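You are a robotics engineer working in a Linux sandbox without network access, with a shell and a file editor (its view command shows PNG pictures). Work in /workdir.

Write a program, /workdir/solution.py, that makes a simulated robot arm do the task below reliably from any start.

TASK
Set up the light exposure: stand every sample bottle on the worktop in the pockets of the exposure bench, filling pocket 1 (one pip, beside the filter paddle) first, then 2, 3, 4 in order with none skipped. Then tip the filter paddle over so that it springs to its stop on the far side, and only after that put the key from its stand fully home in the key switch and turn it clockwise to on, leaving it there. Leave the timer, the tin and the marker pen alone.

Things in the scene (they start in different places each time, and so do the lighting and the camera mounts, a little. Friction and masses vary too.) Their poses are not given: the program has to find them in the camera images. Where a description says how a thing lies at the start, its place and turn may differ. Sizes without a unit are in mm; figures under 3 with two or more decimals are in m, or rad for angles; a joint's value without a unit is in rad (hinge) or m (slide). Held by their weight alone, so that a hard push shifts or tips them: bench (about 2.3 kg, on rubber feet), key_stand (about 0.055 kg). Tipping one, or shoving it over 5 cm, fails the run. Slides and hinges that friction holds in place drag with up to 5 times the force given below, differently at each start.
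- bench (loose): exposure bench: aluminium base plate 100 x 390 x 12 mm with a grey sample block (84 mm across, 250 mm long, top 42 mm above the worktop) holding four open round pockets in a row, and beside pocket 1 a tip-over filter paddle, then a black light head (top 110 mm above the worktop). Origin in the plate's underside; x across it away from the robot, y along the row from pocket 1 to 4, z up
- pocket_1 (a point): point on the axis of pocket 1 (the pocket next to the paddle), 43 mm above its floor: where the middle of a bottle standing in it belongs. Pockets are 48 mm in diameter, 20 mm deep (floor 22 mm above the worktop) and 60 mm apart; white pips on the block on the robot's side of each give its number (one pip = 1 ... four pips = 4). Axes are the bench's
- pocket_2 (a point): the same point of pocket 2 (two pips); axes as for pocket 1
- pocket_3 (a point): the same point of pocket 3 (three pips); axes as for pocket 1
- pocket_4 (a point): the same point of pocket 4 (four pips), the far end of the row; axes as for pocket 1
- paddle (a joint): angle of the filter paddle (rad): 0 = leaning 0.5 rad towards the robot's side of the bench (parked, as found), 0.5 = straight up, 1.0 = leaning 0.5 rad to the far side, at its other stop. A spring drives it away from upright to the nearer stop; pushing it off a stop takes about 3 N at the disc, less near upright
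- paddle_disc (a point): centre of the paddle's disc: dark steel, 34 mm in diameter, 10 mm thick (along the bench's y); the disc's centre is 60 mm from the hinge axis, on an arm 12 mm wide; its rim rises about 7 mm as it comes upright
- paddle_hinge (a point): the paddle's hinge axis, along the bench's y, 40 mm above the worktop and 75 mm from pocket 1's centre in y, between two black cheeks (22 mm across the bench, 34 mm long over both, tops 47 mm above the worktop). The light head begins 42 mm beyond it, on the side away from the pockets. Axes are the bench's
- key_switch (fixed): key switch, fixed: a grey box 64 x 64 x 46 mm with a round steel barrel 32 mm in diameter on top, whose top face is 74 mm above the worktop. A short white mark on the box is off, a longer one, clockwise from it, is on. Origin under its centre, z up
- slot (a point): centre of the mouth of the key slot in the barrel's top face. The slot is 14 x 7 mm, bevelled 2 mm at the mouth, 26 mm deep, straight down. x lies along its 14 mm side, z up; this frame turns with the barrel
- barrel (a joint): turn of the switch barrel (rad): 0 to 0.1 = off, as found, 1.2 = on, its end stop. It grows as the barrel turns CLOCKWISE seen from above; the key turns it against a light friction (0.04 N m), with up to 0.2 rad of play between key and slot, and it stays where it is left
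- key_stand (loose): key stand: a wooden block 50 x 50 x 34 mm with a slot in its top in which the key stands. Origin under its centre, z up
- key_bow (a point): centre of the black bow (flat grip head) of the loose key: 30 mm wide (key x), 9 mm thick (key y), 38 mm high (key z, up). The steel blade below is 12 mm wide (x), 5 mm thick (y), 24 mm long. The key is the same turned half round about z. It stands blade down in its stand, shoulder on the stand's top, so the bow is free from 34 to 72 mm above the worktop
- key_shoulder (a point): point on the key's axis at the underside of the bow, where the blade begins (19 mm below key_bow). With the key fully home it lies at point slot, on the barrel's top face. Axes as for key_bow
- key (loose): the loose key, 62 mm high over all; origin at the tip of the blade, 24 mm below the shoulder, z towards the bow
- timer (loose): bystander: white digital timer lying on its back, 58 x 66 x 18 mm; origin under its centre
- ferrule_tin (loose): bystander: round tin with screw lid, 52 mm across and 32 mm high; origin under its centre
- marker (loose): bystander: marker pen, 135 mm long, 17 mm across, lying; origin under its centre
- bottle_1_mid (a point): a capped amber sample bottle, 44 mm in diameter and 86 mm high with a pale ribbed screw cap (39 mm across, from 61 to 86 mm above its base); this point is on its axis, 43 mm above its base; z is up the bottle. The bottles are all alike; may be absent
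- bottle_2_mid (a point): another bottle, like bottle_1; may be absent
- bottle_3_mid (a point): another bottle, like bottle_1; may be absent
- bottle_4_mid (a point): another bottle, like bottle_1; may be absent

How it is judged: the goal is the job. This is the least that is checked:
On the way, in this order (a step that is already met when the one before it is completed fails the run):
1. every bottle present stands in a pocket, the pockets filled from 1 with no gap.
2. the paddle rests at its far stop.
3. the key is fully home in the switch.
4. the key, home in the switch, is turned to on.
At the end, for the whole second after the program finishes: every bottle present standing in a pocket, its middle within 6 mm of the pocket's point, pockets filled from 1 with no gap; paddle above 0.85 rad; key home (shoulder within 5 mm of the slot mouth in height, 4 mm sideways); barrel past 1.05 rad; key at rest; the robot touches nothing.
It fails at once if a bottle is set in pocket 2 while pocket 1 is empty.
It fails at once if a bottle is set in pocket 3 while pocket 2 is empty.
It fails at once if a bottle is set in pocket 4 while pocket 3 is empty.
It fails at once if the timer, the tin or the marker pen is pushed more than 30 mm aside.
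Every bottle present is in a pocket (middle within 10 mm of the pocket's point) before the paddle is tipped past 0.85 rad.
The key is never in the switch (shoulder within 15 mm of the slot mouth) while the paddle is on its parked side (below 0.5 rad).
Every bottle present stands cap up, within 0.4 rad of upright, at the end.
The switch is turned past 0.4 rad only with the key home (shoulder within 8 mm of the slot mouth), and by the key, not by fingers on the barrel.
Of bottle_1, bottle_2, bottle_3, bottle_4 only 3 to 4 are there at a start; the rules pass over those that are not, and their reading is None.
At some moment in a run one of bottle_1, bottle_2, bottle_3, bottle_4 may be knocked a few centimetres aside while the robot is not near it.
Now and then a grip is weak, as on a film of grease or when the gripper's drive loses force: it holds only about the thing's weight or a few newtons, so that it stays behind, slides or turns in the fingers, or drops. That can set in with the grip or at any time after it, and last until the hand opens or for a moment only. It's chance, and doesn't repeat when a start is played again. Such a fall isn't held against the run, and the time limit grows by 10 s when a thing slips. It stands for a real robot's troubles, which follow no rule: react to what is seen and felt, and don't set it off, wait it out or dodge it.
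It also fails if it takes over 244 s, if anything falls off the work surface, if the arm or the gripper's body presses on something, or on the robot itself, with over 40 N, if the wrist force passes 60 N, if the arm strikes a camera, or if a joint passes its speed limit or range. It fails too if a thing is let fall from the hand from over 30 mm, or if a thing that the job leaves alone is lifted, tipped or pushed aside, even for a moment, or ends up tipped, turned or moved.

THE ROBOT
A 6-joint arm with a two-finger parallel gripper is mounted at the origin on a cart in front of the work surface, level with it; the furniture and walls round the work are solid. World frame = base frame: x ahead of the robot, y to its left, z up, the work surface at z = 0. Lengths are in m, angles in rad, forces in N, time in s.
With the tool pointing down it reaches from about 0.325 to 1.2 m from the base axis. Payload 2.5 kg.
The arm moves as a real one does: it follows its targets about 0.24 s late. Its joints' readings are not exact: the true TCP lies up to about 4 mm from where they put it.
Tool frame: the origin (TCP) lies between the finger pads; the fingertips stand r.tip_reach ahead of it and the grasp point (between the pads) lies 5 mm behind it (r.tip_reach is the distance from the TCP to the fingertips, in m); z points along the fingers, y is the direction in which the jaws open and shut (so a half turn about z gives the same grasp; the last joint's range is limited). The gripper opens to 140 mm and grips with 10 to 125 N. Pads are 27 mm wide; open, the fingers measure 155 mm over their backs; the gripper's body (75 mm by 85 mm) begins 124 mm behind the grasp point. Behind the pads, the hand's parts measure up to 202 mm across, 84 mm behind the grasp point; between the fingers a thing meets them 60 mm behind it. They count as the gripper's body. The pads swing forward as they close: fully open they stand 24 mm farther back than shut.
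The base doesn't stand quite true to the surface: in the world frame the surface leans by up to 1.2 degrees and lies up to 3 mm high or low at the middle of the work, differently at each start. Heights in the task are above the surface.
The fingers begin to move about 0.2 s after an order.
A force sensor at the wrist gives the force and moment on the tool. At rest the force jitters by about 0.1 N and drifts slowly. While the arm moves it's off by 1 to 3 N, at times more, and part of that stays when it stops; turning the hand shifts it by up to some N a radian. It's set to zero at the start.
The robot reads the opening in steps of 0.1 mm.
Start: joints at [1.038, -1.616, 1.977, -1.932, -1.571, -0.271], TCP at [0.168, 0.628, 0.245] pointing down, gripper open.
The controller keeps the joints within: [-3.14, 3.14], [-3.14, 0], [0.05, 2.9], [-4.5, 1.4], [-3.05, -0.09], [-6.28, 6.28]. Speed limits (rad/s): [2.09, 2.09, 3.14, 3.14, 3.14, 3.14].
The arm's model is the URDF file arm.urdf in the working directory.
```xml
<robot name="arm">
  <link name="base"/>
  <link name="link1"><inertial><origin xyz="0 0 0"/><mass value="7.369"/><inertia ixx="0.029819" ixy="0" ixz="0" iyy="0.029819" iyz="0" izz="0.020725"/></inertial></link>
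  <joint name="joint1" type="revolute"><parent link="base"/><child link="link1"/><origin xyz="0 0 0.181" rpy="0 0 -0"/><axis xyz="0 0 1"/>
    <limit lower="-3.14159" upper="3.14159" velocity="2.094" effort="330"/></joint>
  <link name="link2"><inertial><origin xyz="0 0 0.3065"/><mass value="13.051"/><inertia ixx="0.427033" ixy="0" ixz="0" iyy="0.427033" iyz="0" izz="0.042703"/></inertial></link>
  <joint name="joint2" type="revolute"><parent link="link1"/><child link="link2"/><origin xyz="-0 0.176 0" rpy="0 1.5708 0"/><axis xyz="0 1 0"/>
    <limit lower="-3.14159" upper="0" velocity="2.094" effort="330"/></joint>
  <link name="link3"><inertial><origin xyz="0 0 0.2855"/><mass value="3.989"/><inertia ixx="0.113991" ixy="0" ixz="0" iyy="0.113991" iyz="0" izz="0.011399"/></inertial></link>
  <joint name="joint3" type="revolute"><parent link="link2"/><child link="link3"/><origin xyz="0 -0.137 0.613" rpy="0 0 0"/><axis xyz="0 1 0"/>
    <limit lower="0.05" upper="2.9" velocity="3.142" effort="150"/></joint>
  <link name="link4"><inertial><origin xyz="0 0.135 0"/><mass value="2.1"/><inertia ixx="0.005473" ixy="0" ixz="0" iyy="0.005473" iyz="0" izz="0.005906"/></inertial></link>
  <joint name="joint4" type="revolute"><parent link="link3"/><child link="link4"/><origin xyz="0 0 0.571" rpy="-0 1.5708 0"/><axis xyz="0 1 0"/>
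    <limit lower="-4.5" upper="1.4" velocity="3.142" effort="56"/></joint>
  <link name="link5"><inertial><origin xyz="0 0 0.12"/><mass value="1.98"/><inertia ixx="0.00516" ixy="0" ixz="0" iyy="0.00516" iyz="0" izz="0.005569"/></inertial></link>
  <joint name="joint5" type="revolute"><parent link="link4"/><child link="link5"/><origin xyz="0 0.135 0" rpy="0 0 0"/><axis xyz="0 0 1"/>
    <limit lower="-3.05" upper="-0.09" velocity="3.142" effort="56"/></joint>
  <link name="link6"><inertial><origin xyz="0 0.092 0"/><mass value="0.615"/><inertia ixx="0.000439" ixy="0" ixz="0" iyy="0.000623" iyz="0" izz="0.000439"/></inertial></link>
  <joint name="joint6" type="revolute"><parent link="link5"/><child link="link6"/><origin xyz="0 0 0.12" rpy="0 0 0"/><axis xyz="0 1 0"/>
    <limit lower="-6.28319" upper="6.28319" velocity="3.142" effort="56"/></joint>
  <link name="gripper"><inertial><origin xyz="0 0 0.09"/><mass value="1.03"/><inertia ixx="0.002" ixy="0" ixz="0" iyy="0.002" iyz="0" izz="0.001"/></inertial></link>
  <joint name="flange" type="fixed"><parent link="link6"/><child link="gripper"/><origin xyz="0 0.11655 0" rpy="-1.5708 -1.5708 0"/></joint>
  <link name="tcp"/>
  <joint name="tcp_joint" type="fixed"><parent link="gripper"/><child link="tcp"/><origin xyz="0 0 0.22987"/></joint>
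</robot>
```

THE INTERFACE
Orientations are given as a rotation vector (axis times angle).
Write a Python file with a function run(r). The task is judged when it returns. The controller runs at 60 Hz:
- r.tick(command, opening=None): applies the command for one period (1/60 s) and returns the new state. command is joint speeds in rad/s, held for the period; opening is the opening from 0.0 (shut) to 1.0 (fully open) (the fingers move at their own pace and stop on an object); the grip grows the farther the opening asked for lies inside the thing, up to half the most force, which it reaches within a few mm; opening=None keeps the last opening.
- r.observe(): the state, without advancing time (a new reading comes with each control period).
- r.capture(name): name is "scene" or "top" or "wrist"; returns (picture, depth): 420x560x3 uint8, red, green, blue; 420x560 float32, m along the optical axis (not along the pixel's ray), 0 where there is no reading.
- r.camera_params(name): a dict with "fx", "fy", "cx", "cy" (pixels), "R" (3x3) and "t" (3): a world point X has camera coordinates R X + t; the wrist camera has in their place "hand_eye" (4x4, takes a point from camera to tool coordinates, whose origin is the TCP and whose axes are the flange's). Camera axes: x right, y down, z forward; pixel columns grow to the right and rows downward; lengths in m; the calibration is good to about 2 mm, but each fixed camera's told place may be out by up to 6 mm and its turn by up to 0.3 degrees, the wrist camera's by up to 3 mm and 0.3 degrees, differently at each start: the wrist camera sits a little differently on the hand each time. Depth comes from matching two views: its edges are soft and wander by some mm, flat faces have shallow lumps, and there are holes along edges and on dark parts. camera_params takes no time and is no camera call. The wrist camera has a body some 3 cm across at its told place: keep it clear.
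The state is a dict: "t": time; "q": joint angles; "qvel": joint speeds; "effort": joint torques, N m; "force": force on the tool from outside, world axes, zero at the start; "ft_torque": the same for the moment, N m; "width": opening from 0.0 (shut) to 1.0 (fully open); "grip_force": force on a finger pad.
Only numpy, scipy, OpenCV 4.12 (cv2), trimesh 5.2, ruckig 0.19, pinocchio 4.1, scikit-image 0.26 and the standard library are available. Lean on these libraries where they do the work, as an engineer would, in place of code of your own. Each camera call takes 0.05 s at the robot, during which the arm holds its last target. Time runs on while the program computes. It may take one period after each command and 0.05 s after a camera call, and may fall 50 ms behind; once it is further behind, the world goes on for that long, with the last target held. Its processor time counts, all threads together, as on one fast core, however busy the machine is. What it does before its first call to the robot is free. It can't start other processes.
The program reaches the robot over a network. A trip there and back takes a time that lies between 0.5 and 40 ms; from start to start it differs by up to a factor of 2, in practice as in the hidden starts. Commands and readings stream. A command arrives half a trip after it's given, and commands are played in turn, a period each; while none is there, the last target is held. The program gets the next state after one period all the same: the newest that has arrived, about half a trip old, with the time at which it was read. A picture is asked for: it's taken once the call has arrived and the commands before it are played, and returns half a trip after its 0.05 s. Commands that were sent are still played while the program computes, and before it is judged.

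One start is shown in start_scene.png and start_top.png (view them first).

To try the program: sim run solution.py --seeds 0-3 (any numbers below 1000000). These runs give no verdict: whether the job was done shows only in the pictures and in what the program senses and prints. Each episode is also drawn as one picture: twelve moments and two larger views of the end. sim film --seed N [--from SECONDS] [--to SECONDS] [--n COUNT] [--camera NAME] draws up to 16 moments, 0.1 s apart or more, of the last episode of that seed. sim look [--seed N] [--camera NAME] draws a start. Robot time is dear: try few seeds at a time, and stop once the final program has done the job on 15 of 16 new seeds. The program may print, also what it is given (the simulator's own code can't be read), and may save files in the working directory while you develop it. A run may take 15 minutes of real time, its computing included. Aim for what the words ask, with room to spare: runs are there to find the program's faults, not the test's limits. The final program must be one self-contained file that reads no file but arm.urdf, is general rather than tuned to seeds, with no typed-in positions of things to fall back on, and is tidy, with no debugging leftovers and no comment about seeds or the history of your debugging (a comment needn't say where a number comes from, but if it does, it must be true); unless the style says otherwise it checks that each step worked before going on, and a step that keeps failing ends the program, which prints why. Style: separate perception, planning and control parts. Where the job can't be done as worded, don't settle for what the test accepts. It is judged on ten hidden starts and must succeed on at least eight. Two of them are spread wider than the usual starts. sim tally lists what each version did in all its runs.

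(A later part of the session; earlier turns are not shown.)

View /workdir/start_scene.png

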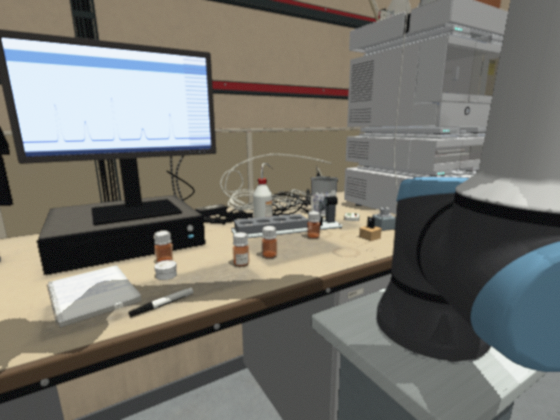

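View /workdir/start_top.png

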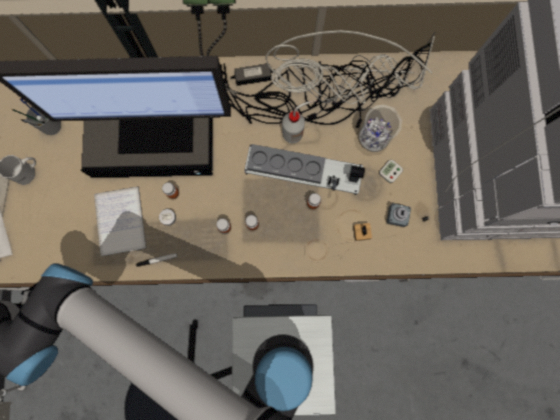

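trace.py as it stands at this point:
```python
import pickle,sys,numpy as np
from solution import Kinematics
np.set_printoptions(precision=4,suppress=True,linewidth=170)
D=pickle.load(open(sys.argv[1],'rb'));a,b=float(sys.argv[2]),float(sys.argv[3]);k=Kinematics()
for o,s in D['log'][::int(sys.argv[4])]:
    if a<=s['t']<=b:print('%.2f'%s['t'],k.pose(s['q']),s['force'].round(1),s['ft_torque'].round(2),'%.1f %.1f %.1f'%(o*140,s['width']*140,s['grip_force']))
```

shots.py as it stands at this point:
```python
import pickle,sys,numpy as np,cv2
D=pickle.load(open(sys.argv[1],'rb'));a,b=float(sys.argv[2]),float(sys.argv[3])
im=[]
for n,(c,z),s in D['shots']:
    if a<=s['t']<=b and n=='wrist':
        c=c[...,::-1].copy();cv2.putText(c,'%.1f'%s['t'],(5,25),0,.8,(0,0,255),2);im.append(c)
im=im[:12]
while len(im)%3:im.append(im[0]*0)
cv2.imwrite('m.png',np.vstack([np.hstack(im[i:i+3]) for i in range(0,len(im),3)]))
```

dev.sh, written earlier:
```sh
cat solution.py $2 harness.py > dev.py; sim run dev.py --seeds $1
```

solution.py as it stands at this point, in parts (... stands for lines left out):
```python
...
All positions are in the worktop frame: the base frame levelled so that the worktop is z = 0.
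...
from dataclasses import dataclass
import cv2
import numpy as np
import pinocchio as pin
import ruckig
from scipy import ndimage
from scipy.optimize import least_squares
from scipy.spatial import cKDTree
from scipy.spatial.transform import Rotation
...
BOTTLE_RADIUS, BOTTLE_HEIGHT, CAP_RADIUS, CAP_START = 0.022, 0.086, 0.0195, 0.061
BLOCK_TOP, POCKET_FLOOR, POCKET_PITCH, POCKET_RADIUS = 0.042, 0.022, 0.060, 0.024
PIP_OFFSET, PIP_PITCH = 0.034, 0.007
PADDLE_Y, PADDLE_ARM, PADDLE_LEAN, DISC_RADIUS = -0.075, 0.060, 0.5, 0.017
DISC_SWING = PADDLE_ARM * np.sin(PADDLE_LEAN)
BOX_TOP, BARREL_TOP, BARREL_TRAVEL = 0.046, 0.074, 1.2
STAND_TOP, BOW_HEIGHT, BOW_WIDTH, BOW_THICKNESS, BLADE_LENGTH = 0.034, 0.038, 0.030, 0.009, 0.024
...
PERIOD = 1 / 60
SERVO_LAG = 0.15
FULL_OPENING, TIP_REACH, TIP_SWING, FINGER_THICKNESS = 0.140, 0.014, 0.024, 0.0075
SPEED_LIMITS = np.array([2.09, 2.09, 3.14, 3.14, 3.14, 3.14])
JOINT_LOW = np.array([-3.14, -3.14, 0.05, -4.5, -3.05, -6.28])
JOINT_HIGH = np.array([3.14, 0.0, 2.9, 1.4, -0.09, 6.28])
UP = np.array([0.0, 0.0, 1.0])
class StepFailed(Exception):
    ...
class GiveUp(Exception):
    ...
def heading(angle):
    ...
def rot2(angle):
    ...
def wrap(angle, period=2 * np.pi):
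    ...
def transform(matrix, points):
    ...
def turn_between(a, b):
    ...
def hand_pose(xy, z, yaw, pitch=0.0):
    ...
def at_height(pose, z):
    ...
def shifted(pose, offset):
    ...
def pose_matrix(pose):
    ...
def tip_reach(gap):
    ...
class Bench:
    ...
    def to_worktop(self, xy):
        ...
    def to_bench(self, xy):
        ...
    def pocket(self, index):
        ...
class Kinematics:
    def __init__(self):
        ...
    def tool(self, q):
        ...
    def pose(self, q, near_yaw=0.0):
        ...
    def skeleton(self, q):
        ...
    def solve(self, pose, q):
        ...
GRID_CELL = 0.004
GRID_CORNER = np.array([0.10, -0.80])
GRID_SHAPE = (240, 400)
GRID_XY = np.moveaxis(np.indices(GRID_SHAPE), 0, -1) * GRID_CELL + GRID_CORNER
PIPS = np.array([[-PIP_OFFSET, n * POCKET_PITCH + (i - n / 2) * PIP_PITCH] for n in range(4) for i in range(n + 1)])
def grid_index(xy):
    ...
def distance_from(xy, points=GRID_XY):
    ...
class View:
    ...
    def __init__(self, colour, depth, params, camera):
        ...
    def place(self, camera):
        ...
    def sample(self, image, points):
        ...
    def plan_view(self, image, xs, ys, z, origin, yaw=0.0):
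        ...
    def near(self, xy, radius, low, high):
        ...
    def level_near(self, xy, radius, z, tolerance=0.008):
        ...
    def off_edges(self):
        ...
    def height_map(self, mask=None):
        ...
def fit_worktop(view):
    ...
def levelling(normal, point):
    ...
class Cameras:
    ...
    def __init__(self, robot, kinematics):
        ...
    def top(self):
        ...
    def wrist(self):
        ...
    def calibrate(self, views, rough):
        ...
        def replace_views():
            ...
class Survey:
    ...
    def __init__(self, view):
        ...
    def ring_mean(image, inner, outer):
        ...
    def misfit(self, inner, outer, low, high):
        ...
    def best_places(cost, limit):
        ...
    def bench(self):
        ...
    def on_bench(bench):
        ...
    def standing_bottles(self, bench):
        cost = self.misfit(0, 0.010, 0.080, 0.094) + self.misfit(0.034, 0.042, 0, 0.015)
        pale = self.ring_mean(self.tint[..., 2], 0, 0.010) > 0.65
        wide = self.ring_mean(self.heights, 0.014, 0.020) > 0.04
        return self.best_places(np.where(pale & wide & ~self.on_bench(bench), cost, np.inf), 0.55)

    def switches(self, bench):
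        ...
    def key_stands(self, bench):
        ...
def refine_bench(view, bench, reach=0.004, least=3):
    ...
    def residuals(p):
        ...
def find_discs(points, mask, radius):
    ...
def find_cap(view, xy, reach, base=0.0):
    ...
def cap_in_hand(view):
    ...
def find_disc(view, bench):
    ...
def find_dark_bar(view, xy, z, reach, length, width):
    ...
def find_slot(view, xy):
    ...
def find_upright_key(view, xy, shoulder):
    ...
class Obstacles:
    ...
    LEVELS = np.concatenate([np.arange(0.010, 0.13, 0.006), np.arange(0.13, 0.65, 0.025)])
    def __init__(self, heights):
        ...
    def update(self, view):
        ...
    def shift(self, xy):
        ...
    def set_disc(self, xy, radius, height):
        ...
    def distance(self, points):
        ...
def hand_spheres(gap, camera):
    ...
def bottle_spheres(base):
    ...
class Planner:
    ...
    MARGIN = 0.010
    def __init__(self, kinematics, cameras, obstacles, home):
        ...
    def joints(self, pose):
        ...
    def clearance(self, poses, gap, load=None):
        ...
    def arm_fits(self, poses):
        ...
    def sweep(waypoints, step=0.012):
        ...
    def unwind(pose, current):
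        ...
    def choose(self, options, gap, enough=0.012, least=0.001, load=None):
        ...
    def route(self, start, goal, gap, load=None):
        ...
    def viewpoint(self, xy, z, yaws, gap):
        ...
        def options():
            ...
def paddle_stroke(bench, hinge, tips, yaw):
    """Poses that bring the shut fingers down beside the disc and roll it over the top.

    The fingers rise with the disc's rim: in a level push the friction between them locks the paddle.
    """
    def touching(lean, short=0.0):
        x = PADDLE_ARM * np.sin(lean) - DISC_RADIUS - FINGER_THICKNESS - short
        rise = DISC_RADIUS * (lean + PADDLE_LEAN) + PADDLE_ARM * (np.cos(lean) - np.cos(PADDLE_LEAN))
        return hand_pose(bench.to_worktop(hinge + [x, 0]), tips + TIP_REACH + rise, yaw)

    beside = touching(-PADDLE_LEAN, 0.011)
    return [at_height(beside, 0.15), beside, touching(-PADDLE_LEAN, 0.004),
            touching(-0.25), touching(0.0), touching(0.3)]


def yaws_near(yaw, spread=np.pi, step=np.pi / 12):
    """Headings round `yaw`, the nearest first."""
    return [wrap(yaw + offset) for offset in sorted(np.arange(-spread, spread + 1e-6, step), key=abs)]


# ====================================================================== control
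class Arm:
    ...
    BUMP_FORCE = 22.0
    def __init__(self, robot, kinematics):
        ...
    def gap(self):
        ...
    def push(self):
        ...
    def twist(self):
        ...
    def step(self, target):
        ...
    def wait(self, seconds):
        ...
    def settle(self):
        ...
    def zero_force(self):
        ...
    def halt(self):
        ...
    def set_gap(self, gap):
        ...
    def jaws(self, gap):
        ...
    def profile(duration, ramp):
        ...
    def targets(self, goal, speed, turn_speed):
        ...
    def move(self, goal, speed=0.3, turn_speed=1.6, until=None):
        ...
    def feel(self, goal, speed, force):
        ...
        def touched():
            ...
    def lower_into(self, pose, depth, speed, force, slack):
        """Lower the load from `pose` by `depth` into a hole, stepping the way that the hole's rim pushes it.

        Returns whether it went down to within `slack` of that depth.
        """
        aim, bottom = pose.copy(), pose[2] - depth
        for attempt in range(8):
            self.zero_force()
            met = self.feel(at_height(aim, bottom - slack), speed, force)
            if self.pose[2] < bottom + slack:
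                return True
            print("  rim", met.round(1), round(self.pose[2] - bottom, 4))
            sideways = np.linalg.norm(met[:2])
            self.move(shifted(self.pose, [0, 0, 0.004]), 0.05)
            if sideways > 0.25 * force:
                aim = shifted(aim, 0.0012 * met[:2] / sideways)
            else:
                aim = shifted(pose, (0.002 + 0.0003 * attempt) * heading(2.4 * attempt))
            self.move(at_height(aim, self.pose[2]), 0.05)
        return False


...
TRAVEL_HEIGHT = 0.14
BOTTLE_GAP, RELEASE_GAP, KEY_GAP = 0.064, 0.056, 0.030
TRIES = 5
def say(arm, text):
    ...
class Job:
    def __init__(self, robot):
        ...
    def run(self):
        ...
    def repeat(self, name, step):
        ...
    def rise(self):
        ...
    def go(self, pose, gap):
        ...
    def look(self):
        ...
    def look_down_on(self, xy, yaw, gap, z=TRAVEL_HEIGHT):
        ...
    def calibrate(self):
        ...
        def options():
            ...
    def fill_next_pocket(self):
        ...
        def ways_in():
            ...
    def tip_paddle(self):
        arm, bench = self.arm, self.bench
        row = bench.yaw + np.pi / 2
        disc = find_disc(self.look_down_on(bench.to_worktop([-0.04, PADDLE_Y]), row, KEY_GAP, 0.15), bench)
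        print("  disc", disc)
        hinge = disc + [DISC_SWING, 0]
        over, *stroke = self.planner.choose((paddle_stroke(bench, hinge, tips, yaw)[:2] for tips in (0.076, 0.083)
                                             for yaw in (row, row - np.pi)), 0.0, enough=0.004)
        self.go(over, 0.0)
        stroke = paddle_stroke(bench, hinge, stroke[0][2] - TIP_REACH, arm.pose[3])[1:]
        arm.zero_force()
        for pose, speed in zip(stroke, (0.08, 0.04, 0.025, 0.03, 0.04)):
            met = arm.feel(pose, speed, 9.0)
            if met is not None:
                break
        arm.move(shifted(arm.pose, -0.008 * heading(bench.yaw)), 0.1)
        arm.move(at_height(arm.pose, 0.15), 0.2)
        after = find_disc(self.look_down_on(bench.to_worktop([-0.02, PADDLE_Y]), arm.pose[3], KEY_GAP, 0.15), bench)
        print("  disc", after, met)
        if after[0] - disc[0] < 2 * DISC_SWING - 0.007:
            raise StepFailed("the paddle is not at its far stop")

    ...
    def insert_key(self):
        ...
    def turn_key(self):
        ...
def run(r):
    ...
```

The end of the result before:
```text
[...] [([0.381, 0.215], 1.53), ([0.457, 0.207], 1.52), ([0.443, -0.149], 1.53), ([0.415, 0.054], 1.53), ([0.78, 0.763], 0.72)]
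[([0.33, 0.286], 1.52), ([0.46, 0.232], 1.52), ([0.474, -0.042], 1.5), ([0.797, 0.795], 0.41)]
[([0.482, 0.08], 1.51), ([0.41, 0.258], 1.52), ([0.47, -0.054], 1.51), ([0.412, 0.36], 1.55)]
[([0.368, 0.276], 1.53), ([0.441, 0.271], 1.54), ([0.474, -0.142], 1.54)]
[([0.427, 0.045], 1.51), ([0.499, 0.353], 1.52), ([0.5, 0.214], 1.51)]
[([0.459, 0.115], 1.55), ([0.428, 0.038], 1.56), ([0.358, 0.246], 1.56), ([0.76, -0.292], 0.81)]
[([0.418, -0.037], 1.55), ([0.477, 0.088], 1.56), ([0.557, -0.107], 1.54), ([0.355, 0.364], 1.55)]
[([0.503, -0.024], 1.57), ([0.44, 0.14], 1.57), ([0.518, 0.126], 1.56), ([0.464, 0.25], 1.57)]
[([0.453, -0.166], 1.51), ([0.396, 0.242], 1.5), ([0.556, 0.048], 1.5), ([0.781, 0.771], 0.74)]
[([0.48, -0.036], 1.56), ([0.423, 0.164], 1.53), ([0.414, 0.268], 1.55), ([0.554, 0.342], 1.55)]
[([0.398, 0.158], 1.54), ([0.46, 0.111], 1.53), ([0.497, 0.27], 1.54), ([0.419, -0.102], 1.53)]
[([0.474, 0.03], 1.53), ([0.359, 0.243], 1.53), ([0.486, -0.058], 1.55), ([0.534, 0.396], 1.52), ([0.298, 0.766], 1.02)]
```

```bash
cd /workdir; python - <<'E'
s=open('solution.py').read()
def rep(a,b):
    global s
    assert s.count(a)==1,a
    s=s.replace(a,b)
a=s.index("    def touching(lean");b=s.index("def yaws_near(")
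s=s[:a]+'''    def touching(lean):
        x = PADDLE_ARM * np.sin(lean) - DISC_RADIUS - FINGER_THICKNESS
        rise = DISC_RADIUS * (lean + PADDLE_LEAN) + PADDLE_ARM * (np.cos(lean) - np.cos(PADDLE_LEAN))
        return hand_pose(bench.to_worktop(hinge + [x, 0]), tips + TIP_REACH + 0.004 + 1.25 * rise, yaw)

    near = shifted(touching(-PADDLE_LEAN), [*(-0.004 * heading(bench.yaw)), -0.004])
    beside = shifted(near, -0.007 * heading(bench.yaw))
    return [at_height(beside, 0.15), beside, near, touching(-0.27), touching(0.0), touching(0.3)]


'''+s[b:]
rep("(0.076, 0.083)","(0.070, 0.079)")
rep("        return self.best_places(np.where(pale & wide & ~self.on_bench(bench), cost, np.inf), 0.55)",
"        near = distance_from(bench.pocket(1.5)) < 0.7\n        return self.best_places(np.where(pale & wide & near & ~self.on_bench(bench), cost, np.inf), 0.55)")
rep('''            met = self.feel(at_height(aim, bottom - slack), speed, force)
''','''            met = self.feel(at_height(aim, bottom + 0.002), speed, force)
            if met is None:
                met = self.feel(at_height(aim, bottom - slack), 0.005, force)
''')
open('solution.py','w').write(s)
E
sh dev.sh 1 | grep -v -e '  over' -e lifted -e seated -e down
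```

```text
seed 1: ran (83.4 s, 1.6 s of it while the program computed)
  peaks (forces smoothed over 0.04 s; joint_speed as a share of its limit): {'wrist_N': 12.77, 'joint_speed': 0.54}
  printed:
       0.0 s  calibrating the wrist camera
       8.1 s  filling pocket 1
      held [ 0.00111387  0.00151677 -0.0413271 ] 0.039900000000000005 61.536621898412704 [0.2 0.2 6.3] [ 0.47725616 -0.05360692  0.04357213  1.75248252  0.        ]
      22.6 s  filling pocket 2
      held [ 0.00115373  0.00081917 -0.04121921] 0.039900000000000005 61.78021989762783 [0.  0.1 6.5] [0.46229205 0.22768445 0.04396222 1.75086269 0.        ]
      36.5 s  filling pocket 3
      held [ 0.00235159  0.00118124 -0.04146687] 0.040033 61.35279268026352 [-0.4 -0.1  7.3] [0.29801139 0.32926389 0.04431138 1.75106764 0.        ]
      51.3 s  tipping the paddle
      disc [-0.05789003 -0.07499309]
      disc [-0.00105827 -0.0749216 ] None
      61.2 s  putting the key in
      key [ 0.46703439 -0.31292804  0.0332737 ] -3.0654389623730114 [ 0.44169295 -0.15291393  0.07373471] -2.9296800045323588 0.03381485701649001
      held 0.006517 61.680976152420044 [0.6 0.3 2.9]
      home 0.0002812314551059805 [-2.2  2.   7.8]
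      75.7 s  turning the key
      turned True 1.4611097563781703 [-1.08 -1.6   0.4 ] [  3.7  -2.5 -10.4]
      key [ 4.58739108e-05  2.17068170e-04 -7.98768163e-05] 1.3348557107699612
      81.9 s  done
    d/run_6429554897.pkl
seed 1 drawn, picture: /workdir/pics/film_18_1.png
1 run
```

```bash
cd /workdir; python trace.py d/run_6429554897.pkl 72 80.5 9; python trace.py d/run_6429554897.pkl 55.5 59 9; python shots.py d/run_6429554897.pkl 50 90
```

View /workdir/m.png

View /workdir/pics/film_18_1.png

```text
72.13 [ 0.4435 -0.1526  0.1392  0.212  -0.0132] [-0.5  0.   0.2] [-0.   -0.04 -0.01] 0.0 6.5 61.4
72.28 [ 0.4435 -0.1527  0.1349  0.2119 -0.0132] [-0.3  0.6 -0.1] [-0.01 -0.04 -0.01] 0.0 6.5 61.4
72.43 [ 0.4433 -0.1526  0.1295  0.2119 -0.0134] [-0.2 -0.1 -1. ] [-0.01 -0.04  0.01] 0.0 6.5 61.4
72.58 [ 0.4433 -0.1526  0.1278  0.2119 -0.0135] [-0.2  0.1  0.1] [-0.01 -0.04  0.  ] 0.0 6.5 61.4
72.73 [ 0.4433 -0.1526  0.1277  0.2119 -0.0134] [-0.  -0.2  0.1] [-0.01 -0.04  0.  ] 0.0 6.5 61.4
72.88 [ 0.4433 -0.1527  0.1275  0.2119 -0.0133] [-0.3  0.1  0.1] [-0.01 -0.04 -0.  ] 0.0 6.5 61.4
73.03 [ 0.4433 -0.1527  0.126   0.2119 -0.0133] [-0.3  0.   0.2] [-0.01 -0.04 -0.  ] 0.0 6.5 61.4
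73.18 [ 0.4433 -0.1527  0.1242  0.2119 -0.0133] [-0.4  0.2 -0.1] [-0.01 -0.04 -0.  ] 0.0 6.5 61.4
73.33 [ 0.4433 -0.1527  0.1224  0.2119 -0.0133] [-0.   0.  -0.2] [-0.   -0.04 -0.  ] 0.0 6.5 61.4
73.48 [ 0.4432 -0.1527  0.1206  0.2119 -0.0133] [-0.5  0.3 -0.3] [-0.   -0.03  0.  ] 0.0 6.5 61.4
73.63 [ 0.4432 -0.1527  0.1188  0.2119 -0.0133] [-0.4  0.3  0. ] [-0.   -0.04  0.  ] 0.0 6.5 61.4
73.78 [ 0.4432 -0.1527  0.117   0.2119 -0.0133] [-0.4 -0.1 -0.3] [-0.01 -0.04 -0.  ] 0.0 6.5 61.4
73.93 [ 0.4432 -0.1527  0.1152  0.2119 -0.0133] [-0.5  0.1 -0.3] [-0.01 -0.04 -0.  ] 0.0 6.5 61.4
74.08 [ 0.4431 -0.1527  0.1134  0.2119 -0.0133] [-0.3 -0.  -0.2] [-0.01 -0.04  0.  ] 0.0 6.5 61.4
74.23 [ 0.4431 -0.1527  0.1116  0.2119 -0.0133] [-0.1  0.2  0.3] [-0.01 -0.04 -0.  ] 0.0 6.5 61.4
74.38 [ 0.4431 -0.1527  0.1098  0.2119 -0.0133] [-0.4  0.3 -0.1] [-0.01 -0.05 -0.  ] 0.0 6.5 61.4
74.53 [ 0.4431 -0.1527  0.108   0.2119 -0.0133] [-0.1 -0.1 -0.3] [-0.01 -0.04  0.  ] 0.0 6.5 61.4
74.68 [ 0.443  -0.1527  0.1062  0.2119 -0.0133] [-0.2 -0.2  0.1] [-0.01 -0.04 -0.  ] 0.0 6.5 61.4
74.83 [ 0.443  -0.1527  0.1044  0.2119 -0.0133] [-0.3 -0.   0.2] [-0.01 -0.03 -0.01] 0.0 6.5 61.4
74.98 [ 0.443  -0.1527  0.1027  0.2119 -0.0133] [-0.3  0.2 -0.2] [-0.01 -0.04 -0.  ] 0.0 6.5 61.4
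75.13 [ 0.443  -0.1527  0.1018  0.2119 -0.0134] [-0.  -0.1 -0.1] [-0.01 -0.04  0.  ] 0.0 6.5 61.4
75.28 [ 0.443  -0.1527  0.1016  0.2119 -0.0133] [0.1 0.4 0. ] [-0.01 -0.04  0.  ] 0.0 6.5 61.4
75.43 [ 0.443  -0.1527  0.101   0.2119 -0.0133] [-0.1  0.2 -0.1] [-0.01 -0.05 -0.  ] 0.0 6.5 61.4
75.58 [ 0.443  -0.1527  0.1003  0.2119 -0.0133] [-0.3 -0.   0.4] [-0.01 -0.05 -0.  ] 0.0 6.5 61.4
75.73 [ 0.4432 -0.1529  0.1     0.2119 -0.0131] [-4.1  3.1 13.5] [ 1.14  1.52 -0.02] 0.0 6.5 62.8
75.88 [ 0.4432 -0.1529  0.1001  0.2113 -0.013 ] [-2.3  1.9  6.5] [ 0.6   0.78 -0.  ] 0.0 6.5 62.1
76.03 [ 0.4432 -0.1529  0.1001  0.178  -0.013 ] [-0.7  0.   1.9] [-0.01 -0.06  0.01] 0.0 6.5 61.6
76.18 [ 0.4431 -0.1529  0.1001  0.0864 -0.013 ] [-0.   0.2  1.3] [-0.01 -0.04  0.01] 0.0 6.5 61.5
76.33 [ 0.4431 -0.1528  0.1001 -0.0177 -0.0128] [0.1 0.4 1.7] [ 0.13 -0.07  0.14] 0.0 6.5 61.6
76.48 [ 0.4431 -0.1528  0.1001 -0.123  -0.0125] [-0.4  0.3  1.6] [ 0.07 -0.11  0.13] 0.0 6.5 61.5
76.63 [ 0.4431 -0.1528  0.1001 -0.2282 -0.0121] [-0.5  0.7  1. ] [ 0.03 -0.14  0.14] 0.0 6.5 61.5
76.78 [ 0.4431 -0.1528  0.1001 -0.3333 -0.0115] [-0.2  0.2  1.3] [ 0.   -0.17  0.14] 0.0 6.5 61.5
76.93 [ 0.4431 -0.1528  0.1001 -0.4383 -0.0108] [-0.2  0.7  1.4] [ 0.   -0.11  0.14] 0.0 6.5 61.5
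77.08 [ 0.4431 -0.1528  0.1001 -0.5433 -0.0099] [-0.4  0.2  1.5] [-0.03 -0.14  0.14] 0.0 6.5 61.5
77.23 [ 0.4431 -0.1528  0.1001 -0.6483 -0.009 ] [-0.5  0.4  1.3] [-0.06 -0.16  0.14] 0.0 6.5 61.5
77.38 [ 0.4431 -0.1528  0.1001 -0.7457 -0.008 ] [-0.1  0.9  1.4] [-0.08 -0.17  0.13] 0.0 6.5 61.5
77.53 [ 0.4431 -0.1528  0.1001 -0.7844 -0.0076] [-0.3  0.3  1.3] [-0.08 -0.19  0.12] 0.0 6.5 61.5
77.68 [ 0.4431 -0.1528  0.1001 -0.7965 -0.0074] [-0.3  0.1  1.3] [-0.08 -0.18  0.12] 0.0 6.5 61.5
77.83 [ 0.4431 -0.1528  0.1001 -0.823  -0.0072] [-0.2  0.3  0.8] [-0.09 -0.17  0.12] 0.0 6.5 61.5
77.98 [ 0.4431 -0.1528  0.1001 -0.8526 -0.0068] [-0.2  0.2  0.8] [-0.09 -0.19  0.13] 0.0 6.5 61.5
78.13 [ 0.4431 -0.1528  0.1001 -0.8825 -0.0065] [-0.1  0.4  0.8] [-0.1  -0.19  0.12] 0.0 6.5 61.5
78.28 [ 0.4431 -0.1528  0.1001 -0.9126 -0.0061] [0.2 0.1 1. ] [-0.11 -0.19  0.12] 0.0 6.5 61.5
78.43 [ 0.4431 -0.1528  0.1001 -0.9426 -0.0058] [-0.  -0.3  1.2] [-0.12 -0.19  0.13] 0.0 6.5 61.5
78.58 [ 0.4431 -0.1528  0.1001 -0.9726 -0.0054] [0.1 0.6 0.8] [-0.12 -0.2   0.13] 0.0 6.5 61.5
78.73 [ 0.4431 -0.1528  0.1001 -1.0026 -0.0051] [0.1 0.2 0.9] [-0.13 -0.2   0.13] 0.0 6.5 61.5
78.88 [ 0.4431 -0.1528  0.1001 -1.0326 -0.0047] [-0.2  0.   1. ] [-0.14 -0.2   0.13] 0.0 6.5 61.5
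79.03 [ 0.4431 -0.1528  0.1001 -1.0626 -0.0043] [-0.  -0.1  0.7] [-0.14 -0.2   0.13] 0.0 6.5 61.5
79.18 [ 0.4431 -0.1528  0.1002 -1.0926 -0.0039] [-0.3 -0.2  0.8] [-0.15 -0.2   0.13] 0.0 6.5 61.5
79.33 [ 0.4431 -0.1528  0.1001 -1.1226 -0.0036] [-0.3  0.2  0.8] [-0.16 -0.2   0.12] 0.0 6.5 61.5
79.48 [ 0.4431 -0.1529  0.1001 -1.1526 -0.0032] [ 0.1 -0.1  1. ] [-0.16 -0.2   0.13] 0.0 6.5 61.5
79.63 [ 0.4431 -0.1528  0.1001 -1.1826 -0.0028] [ 0.2 -0.1  1. ] [-0.16 -0.2   0.13] 0.0 6.5 61.5
79.78 [ 0.4431 -0.1528  0.1001 -1.2125 -0.0025] [-0.2  0.4  1.2] [-0.05 -0.12  0.22] 0.0 6.5 61.5
79.93 [ 0.4431 -0.1528  0.1001 -1.2425 -0.0021] [-0.6  1.   2.1] [ 0.11 -0.02  0.33] 0.0 6.5 61.6
80.08 [ 0.4432 -0.1528  0.1002 -1.2636 -0.0017] [ 0.3 -0.  -0.1] [-0.27 -0.39  0.34] 30.0 6.5 61.4
80.23 [ 0.4431 -0.1528  0.1001 -1.257  -0.002 ] [-1.5  1.6 -1.7] [ 0.17  0.15 -0.01] 30.0 10.5 0.0
80.38 [ 0.4431 -0.1528  0.1001 -1.2522 -0.002 ] [-0.4  0.7  0.3] [-0.02 -0.03 -0.01] 30.0 29.9 0.0
55.52 [ 0.5247 -0.1603  0.086   1.7512  0.0006] [0.3 0.4 0.2] [-0.01 -0.04 -0.01] 0.0 0.0 0.0
55.67 [ 0.5248 -0.1603  0.0859  1.7513  0.0004] [-0.   0.1  0.4] [-0.   -0.03 -0.  ] 0.0 0.0 0.0
55.82 [ 0.526  -0.1601  0.0859  1.7513  0.0004] [ 0.  -0.1 -0.1] [-0.01 -0.02  0.  ] 0.0 0.0 0.0
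55.97 [ 0.529  -0.1595  0.0859  1.7513  0.0004] [0.  0.4 0.1] [-0.   -0.06 -0.  ] 0.0 0.0 0.0
56.12 [ 0.5312 -0.1591  0.0859  1.7513  0.0004] [ 0.3  0.2 -0.1] [ 0.   -0.06 -0.  ] 0.0 0.0 0.0
56.27 [ 0.5316 -0.159   0.0859  1.7513  0.0004] [-0.1  0.3  0.1] [-0.   -0.04 -0.  ] 0.0 0.0 0.0
56.42 [ 0.5323 -0.1589  0.0865  1.7513  0.0005] [ 0.1 -0.1  0.1] [-0.   -0.02 -0.  ] 0.0 0.0 0.0
56.57 [ 0.5346 -0.1585  0.0886  1.7512  0.0005] [ 0.1 -0.1 -0.4] [-0.01 -0.04 -0.  ] 0.0 0.0 0.0
56.72 [ 0.5371 -0.158   0.0909  1.7512  0.0006] [-1.7 -0.5 -1.8] [-0.32  0.58 -0.  ] 0.0 -0.0 0.9
56.87 [ 0.5398 -0.1574  0.0933  1.7512  0.0007] [-1.5 -0.1 -1.1] [-0.14  0.54 -0.  ] 0.0 -0.0 0.8
57.02 [ 0.5426 -0.1569  0.0958  1.7512  0.0007] [-1.5  0.  -1.5] [-0.09  0.49  0.  ] 0.0 -0.0 0.8
57.17 [ 0.5454 -0.1564  0.0984  1.7512  0.0007] [-1.4  0.2 -1.4] [-0.08  0.43 -0.  ] 0.0 -0.0 0.7
57.32 [ 0.5476 -0.1561  0.1004  1.7513  0.0006] [-0.8  0.2 -1.4] [-0.05  0.37  0.  ] 0.0 -0.0 0.6
57.47 [ 0.5481 -0.156   0.1009  1.7513  0.0005] [-0.9 -0.2 -1. ] [-0.15  0.35 -0.  ] 0.0 -0.0 0.6
57.62 [ 0.5484 -0.1559  0.101   1.7512  0.0006] [-1.4 -0.5 -0.8] [-0.22  0.39 -0.  ] 0.0 -0.0 0.6
57.77 [ 0.5504 -0.1555  0.1021  1.7512  0.0006] [-1.3  0.2 -0.5] [-0.09  0.46 -0.  ] 0.0 -0.0 0.7
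57.92 [ 0.5542 -0.1549  0.104   1.7512  0.0006] [-0.9  0.5 -0.8] [-0.02  0.26 -0.  ] 0.0 -0.0 0.4
58.07 [ 0.5582 -0.1542  0.1061  1.7513  0.0005] [-0.8  0.1 -0.4] [-0.02  0.15  0.  ] 0.0 -0.0 0.3
58.22 [ 0.562  -0.1535  0.1081  1.7513  0.0004] [-0.4  0.4 -0.2] [-0.01  0.02  0.01] 0.0 -0.0 0.1
58.37 [ 0.564  -0.1532  0.1091  1.7513  0.0003] [0.2 0.3 0.5] [-0.01 -0.04 -0.  ] 0.0 -0.0 0.0
58.52 [ 0.5642 -0.1531  0.1093  1.7513  0.0004] [-0.   0.3  0.1] [-0.01 -0.03  0.  ] 0.0 -0.0 0.0
58.67 [ 0.5654 -0.1529  0.1094  1.7513  0.0004] [-0.3 -0.2 -0. ] [-0.01 -0.   -0.  ] 0.0 -0.0 0.0
58.82 [ 0.5694 -0.1522  0.1101  1.7512  0.0004] [ 0.2  0.3 -0.4] [-0.01 -0.02  0.  ] 0.0 -0.0 0.0
58.97 [ 0.575  -0.1512  0.111   1.7512  0.0004] [0.  0.6 0.1] [-0.   -0.05 -0.  ] 0.0 -0.0 0.0
```

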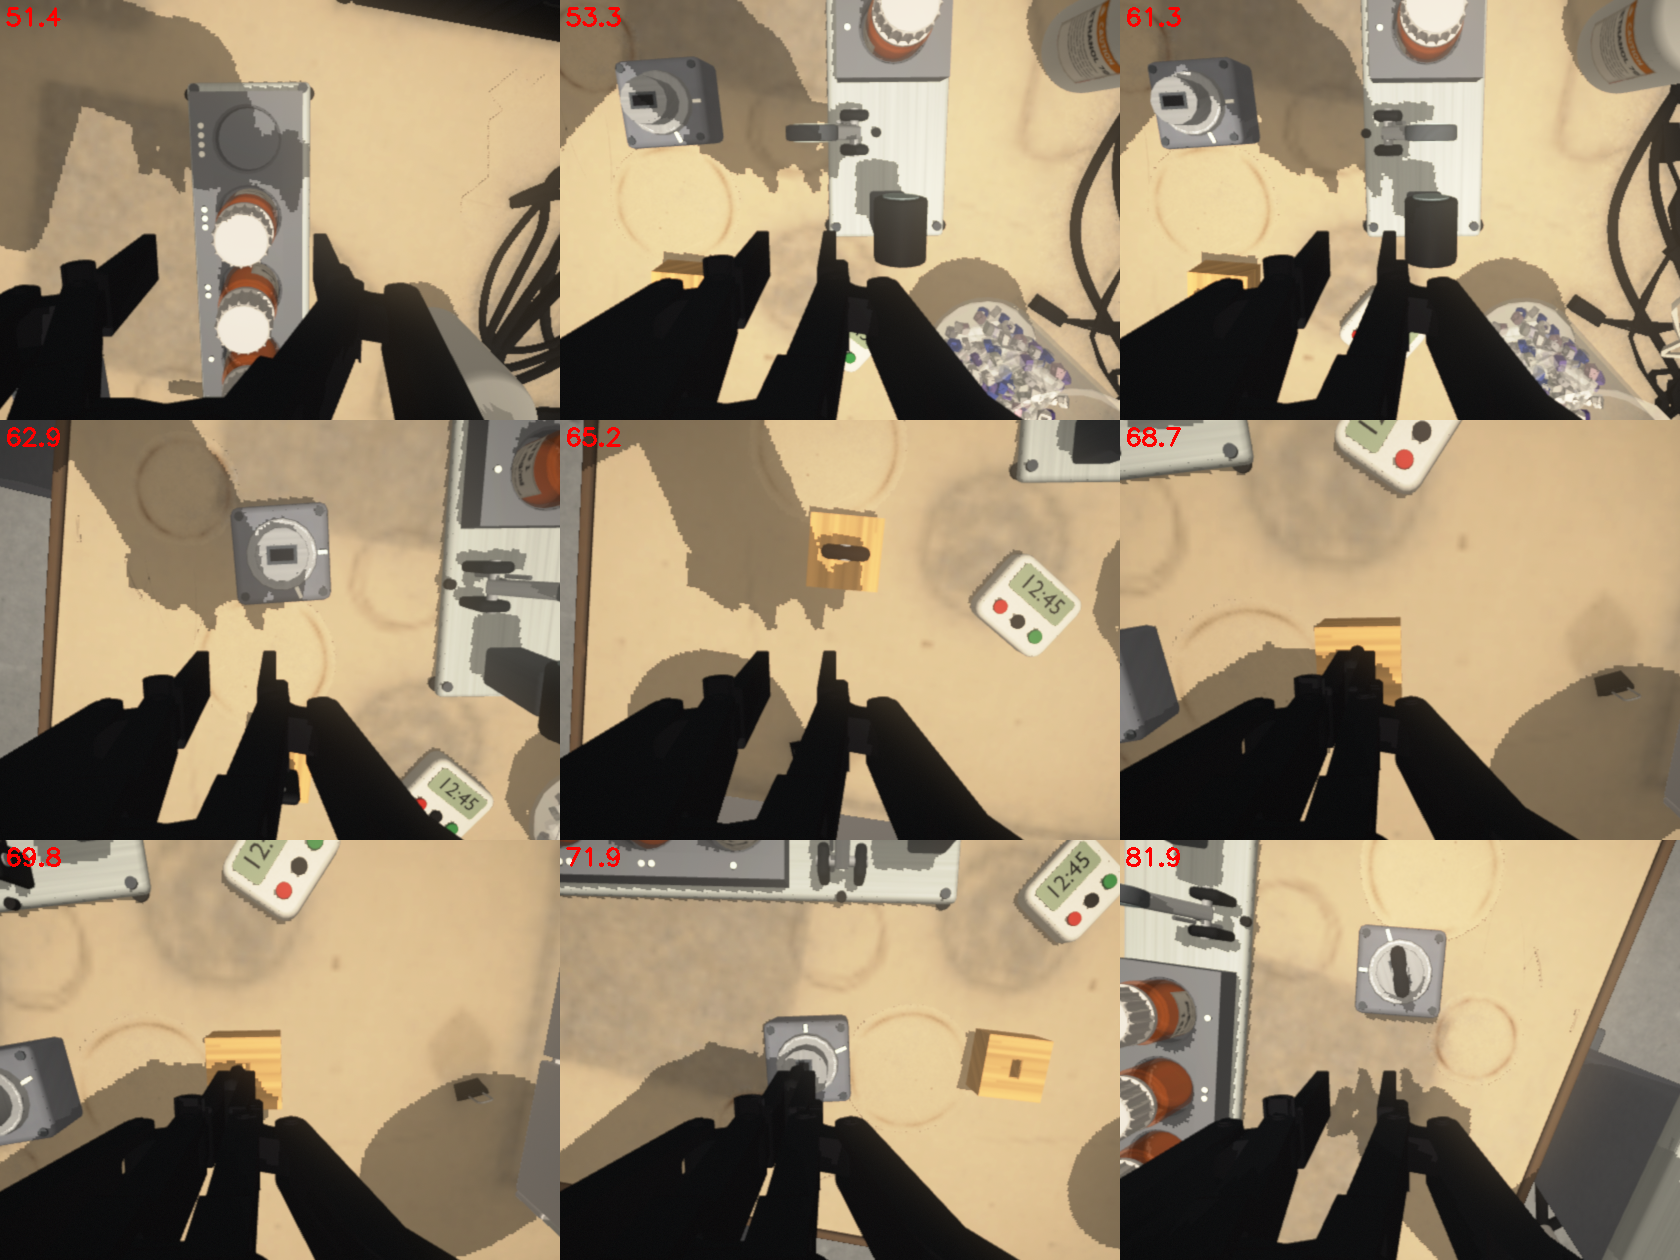

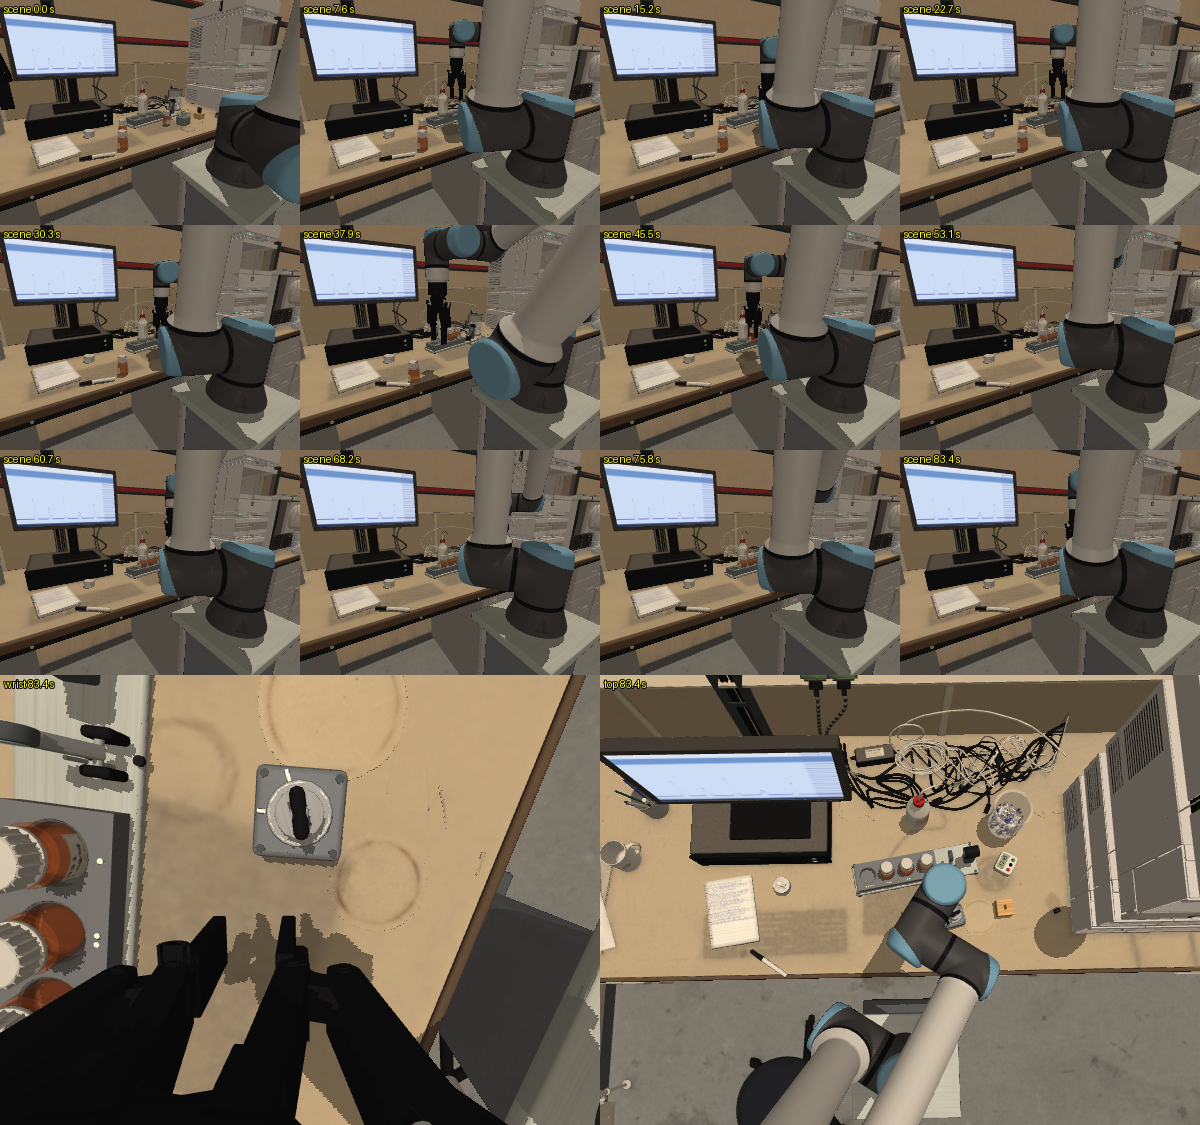

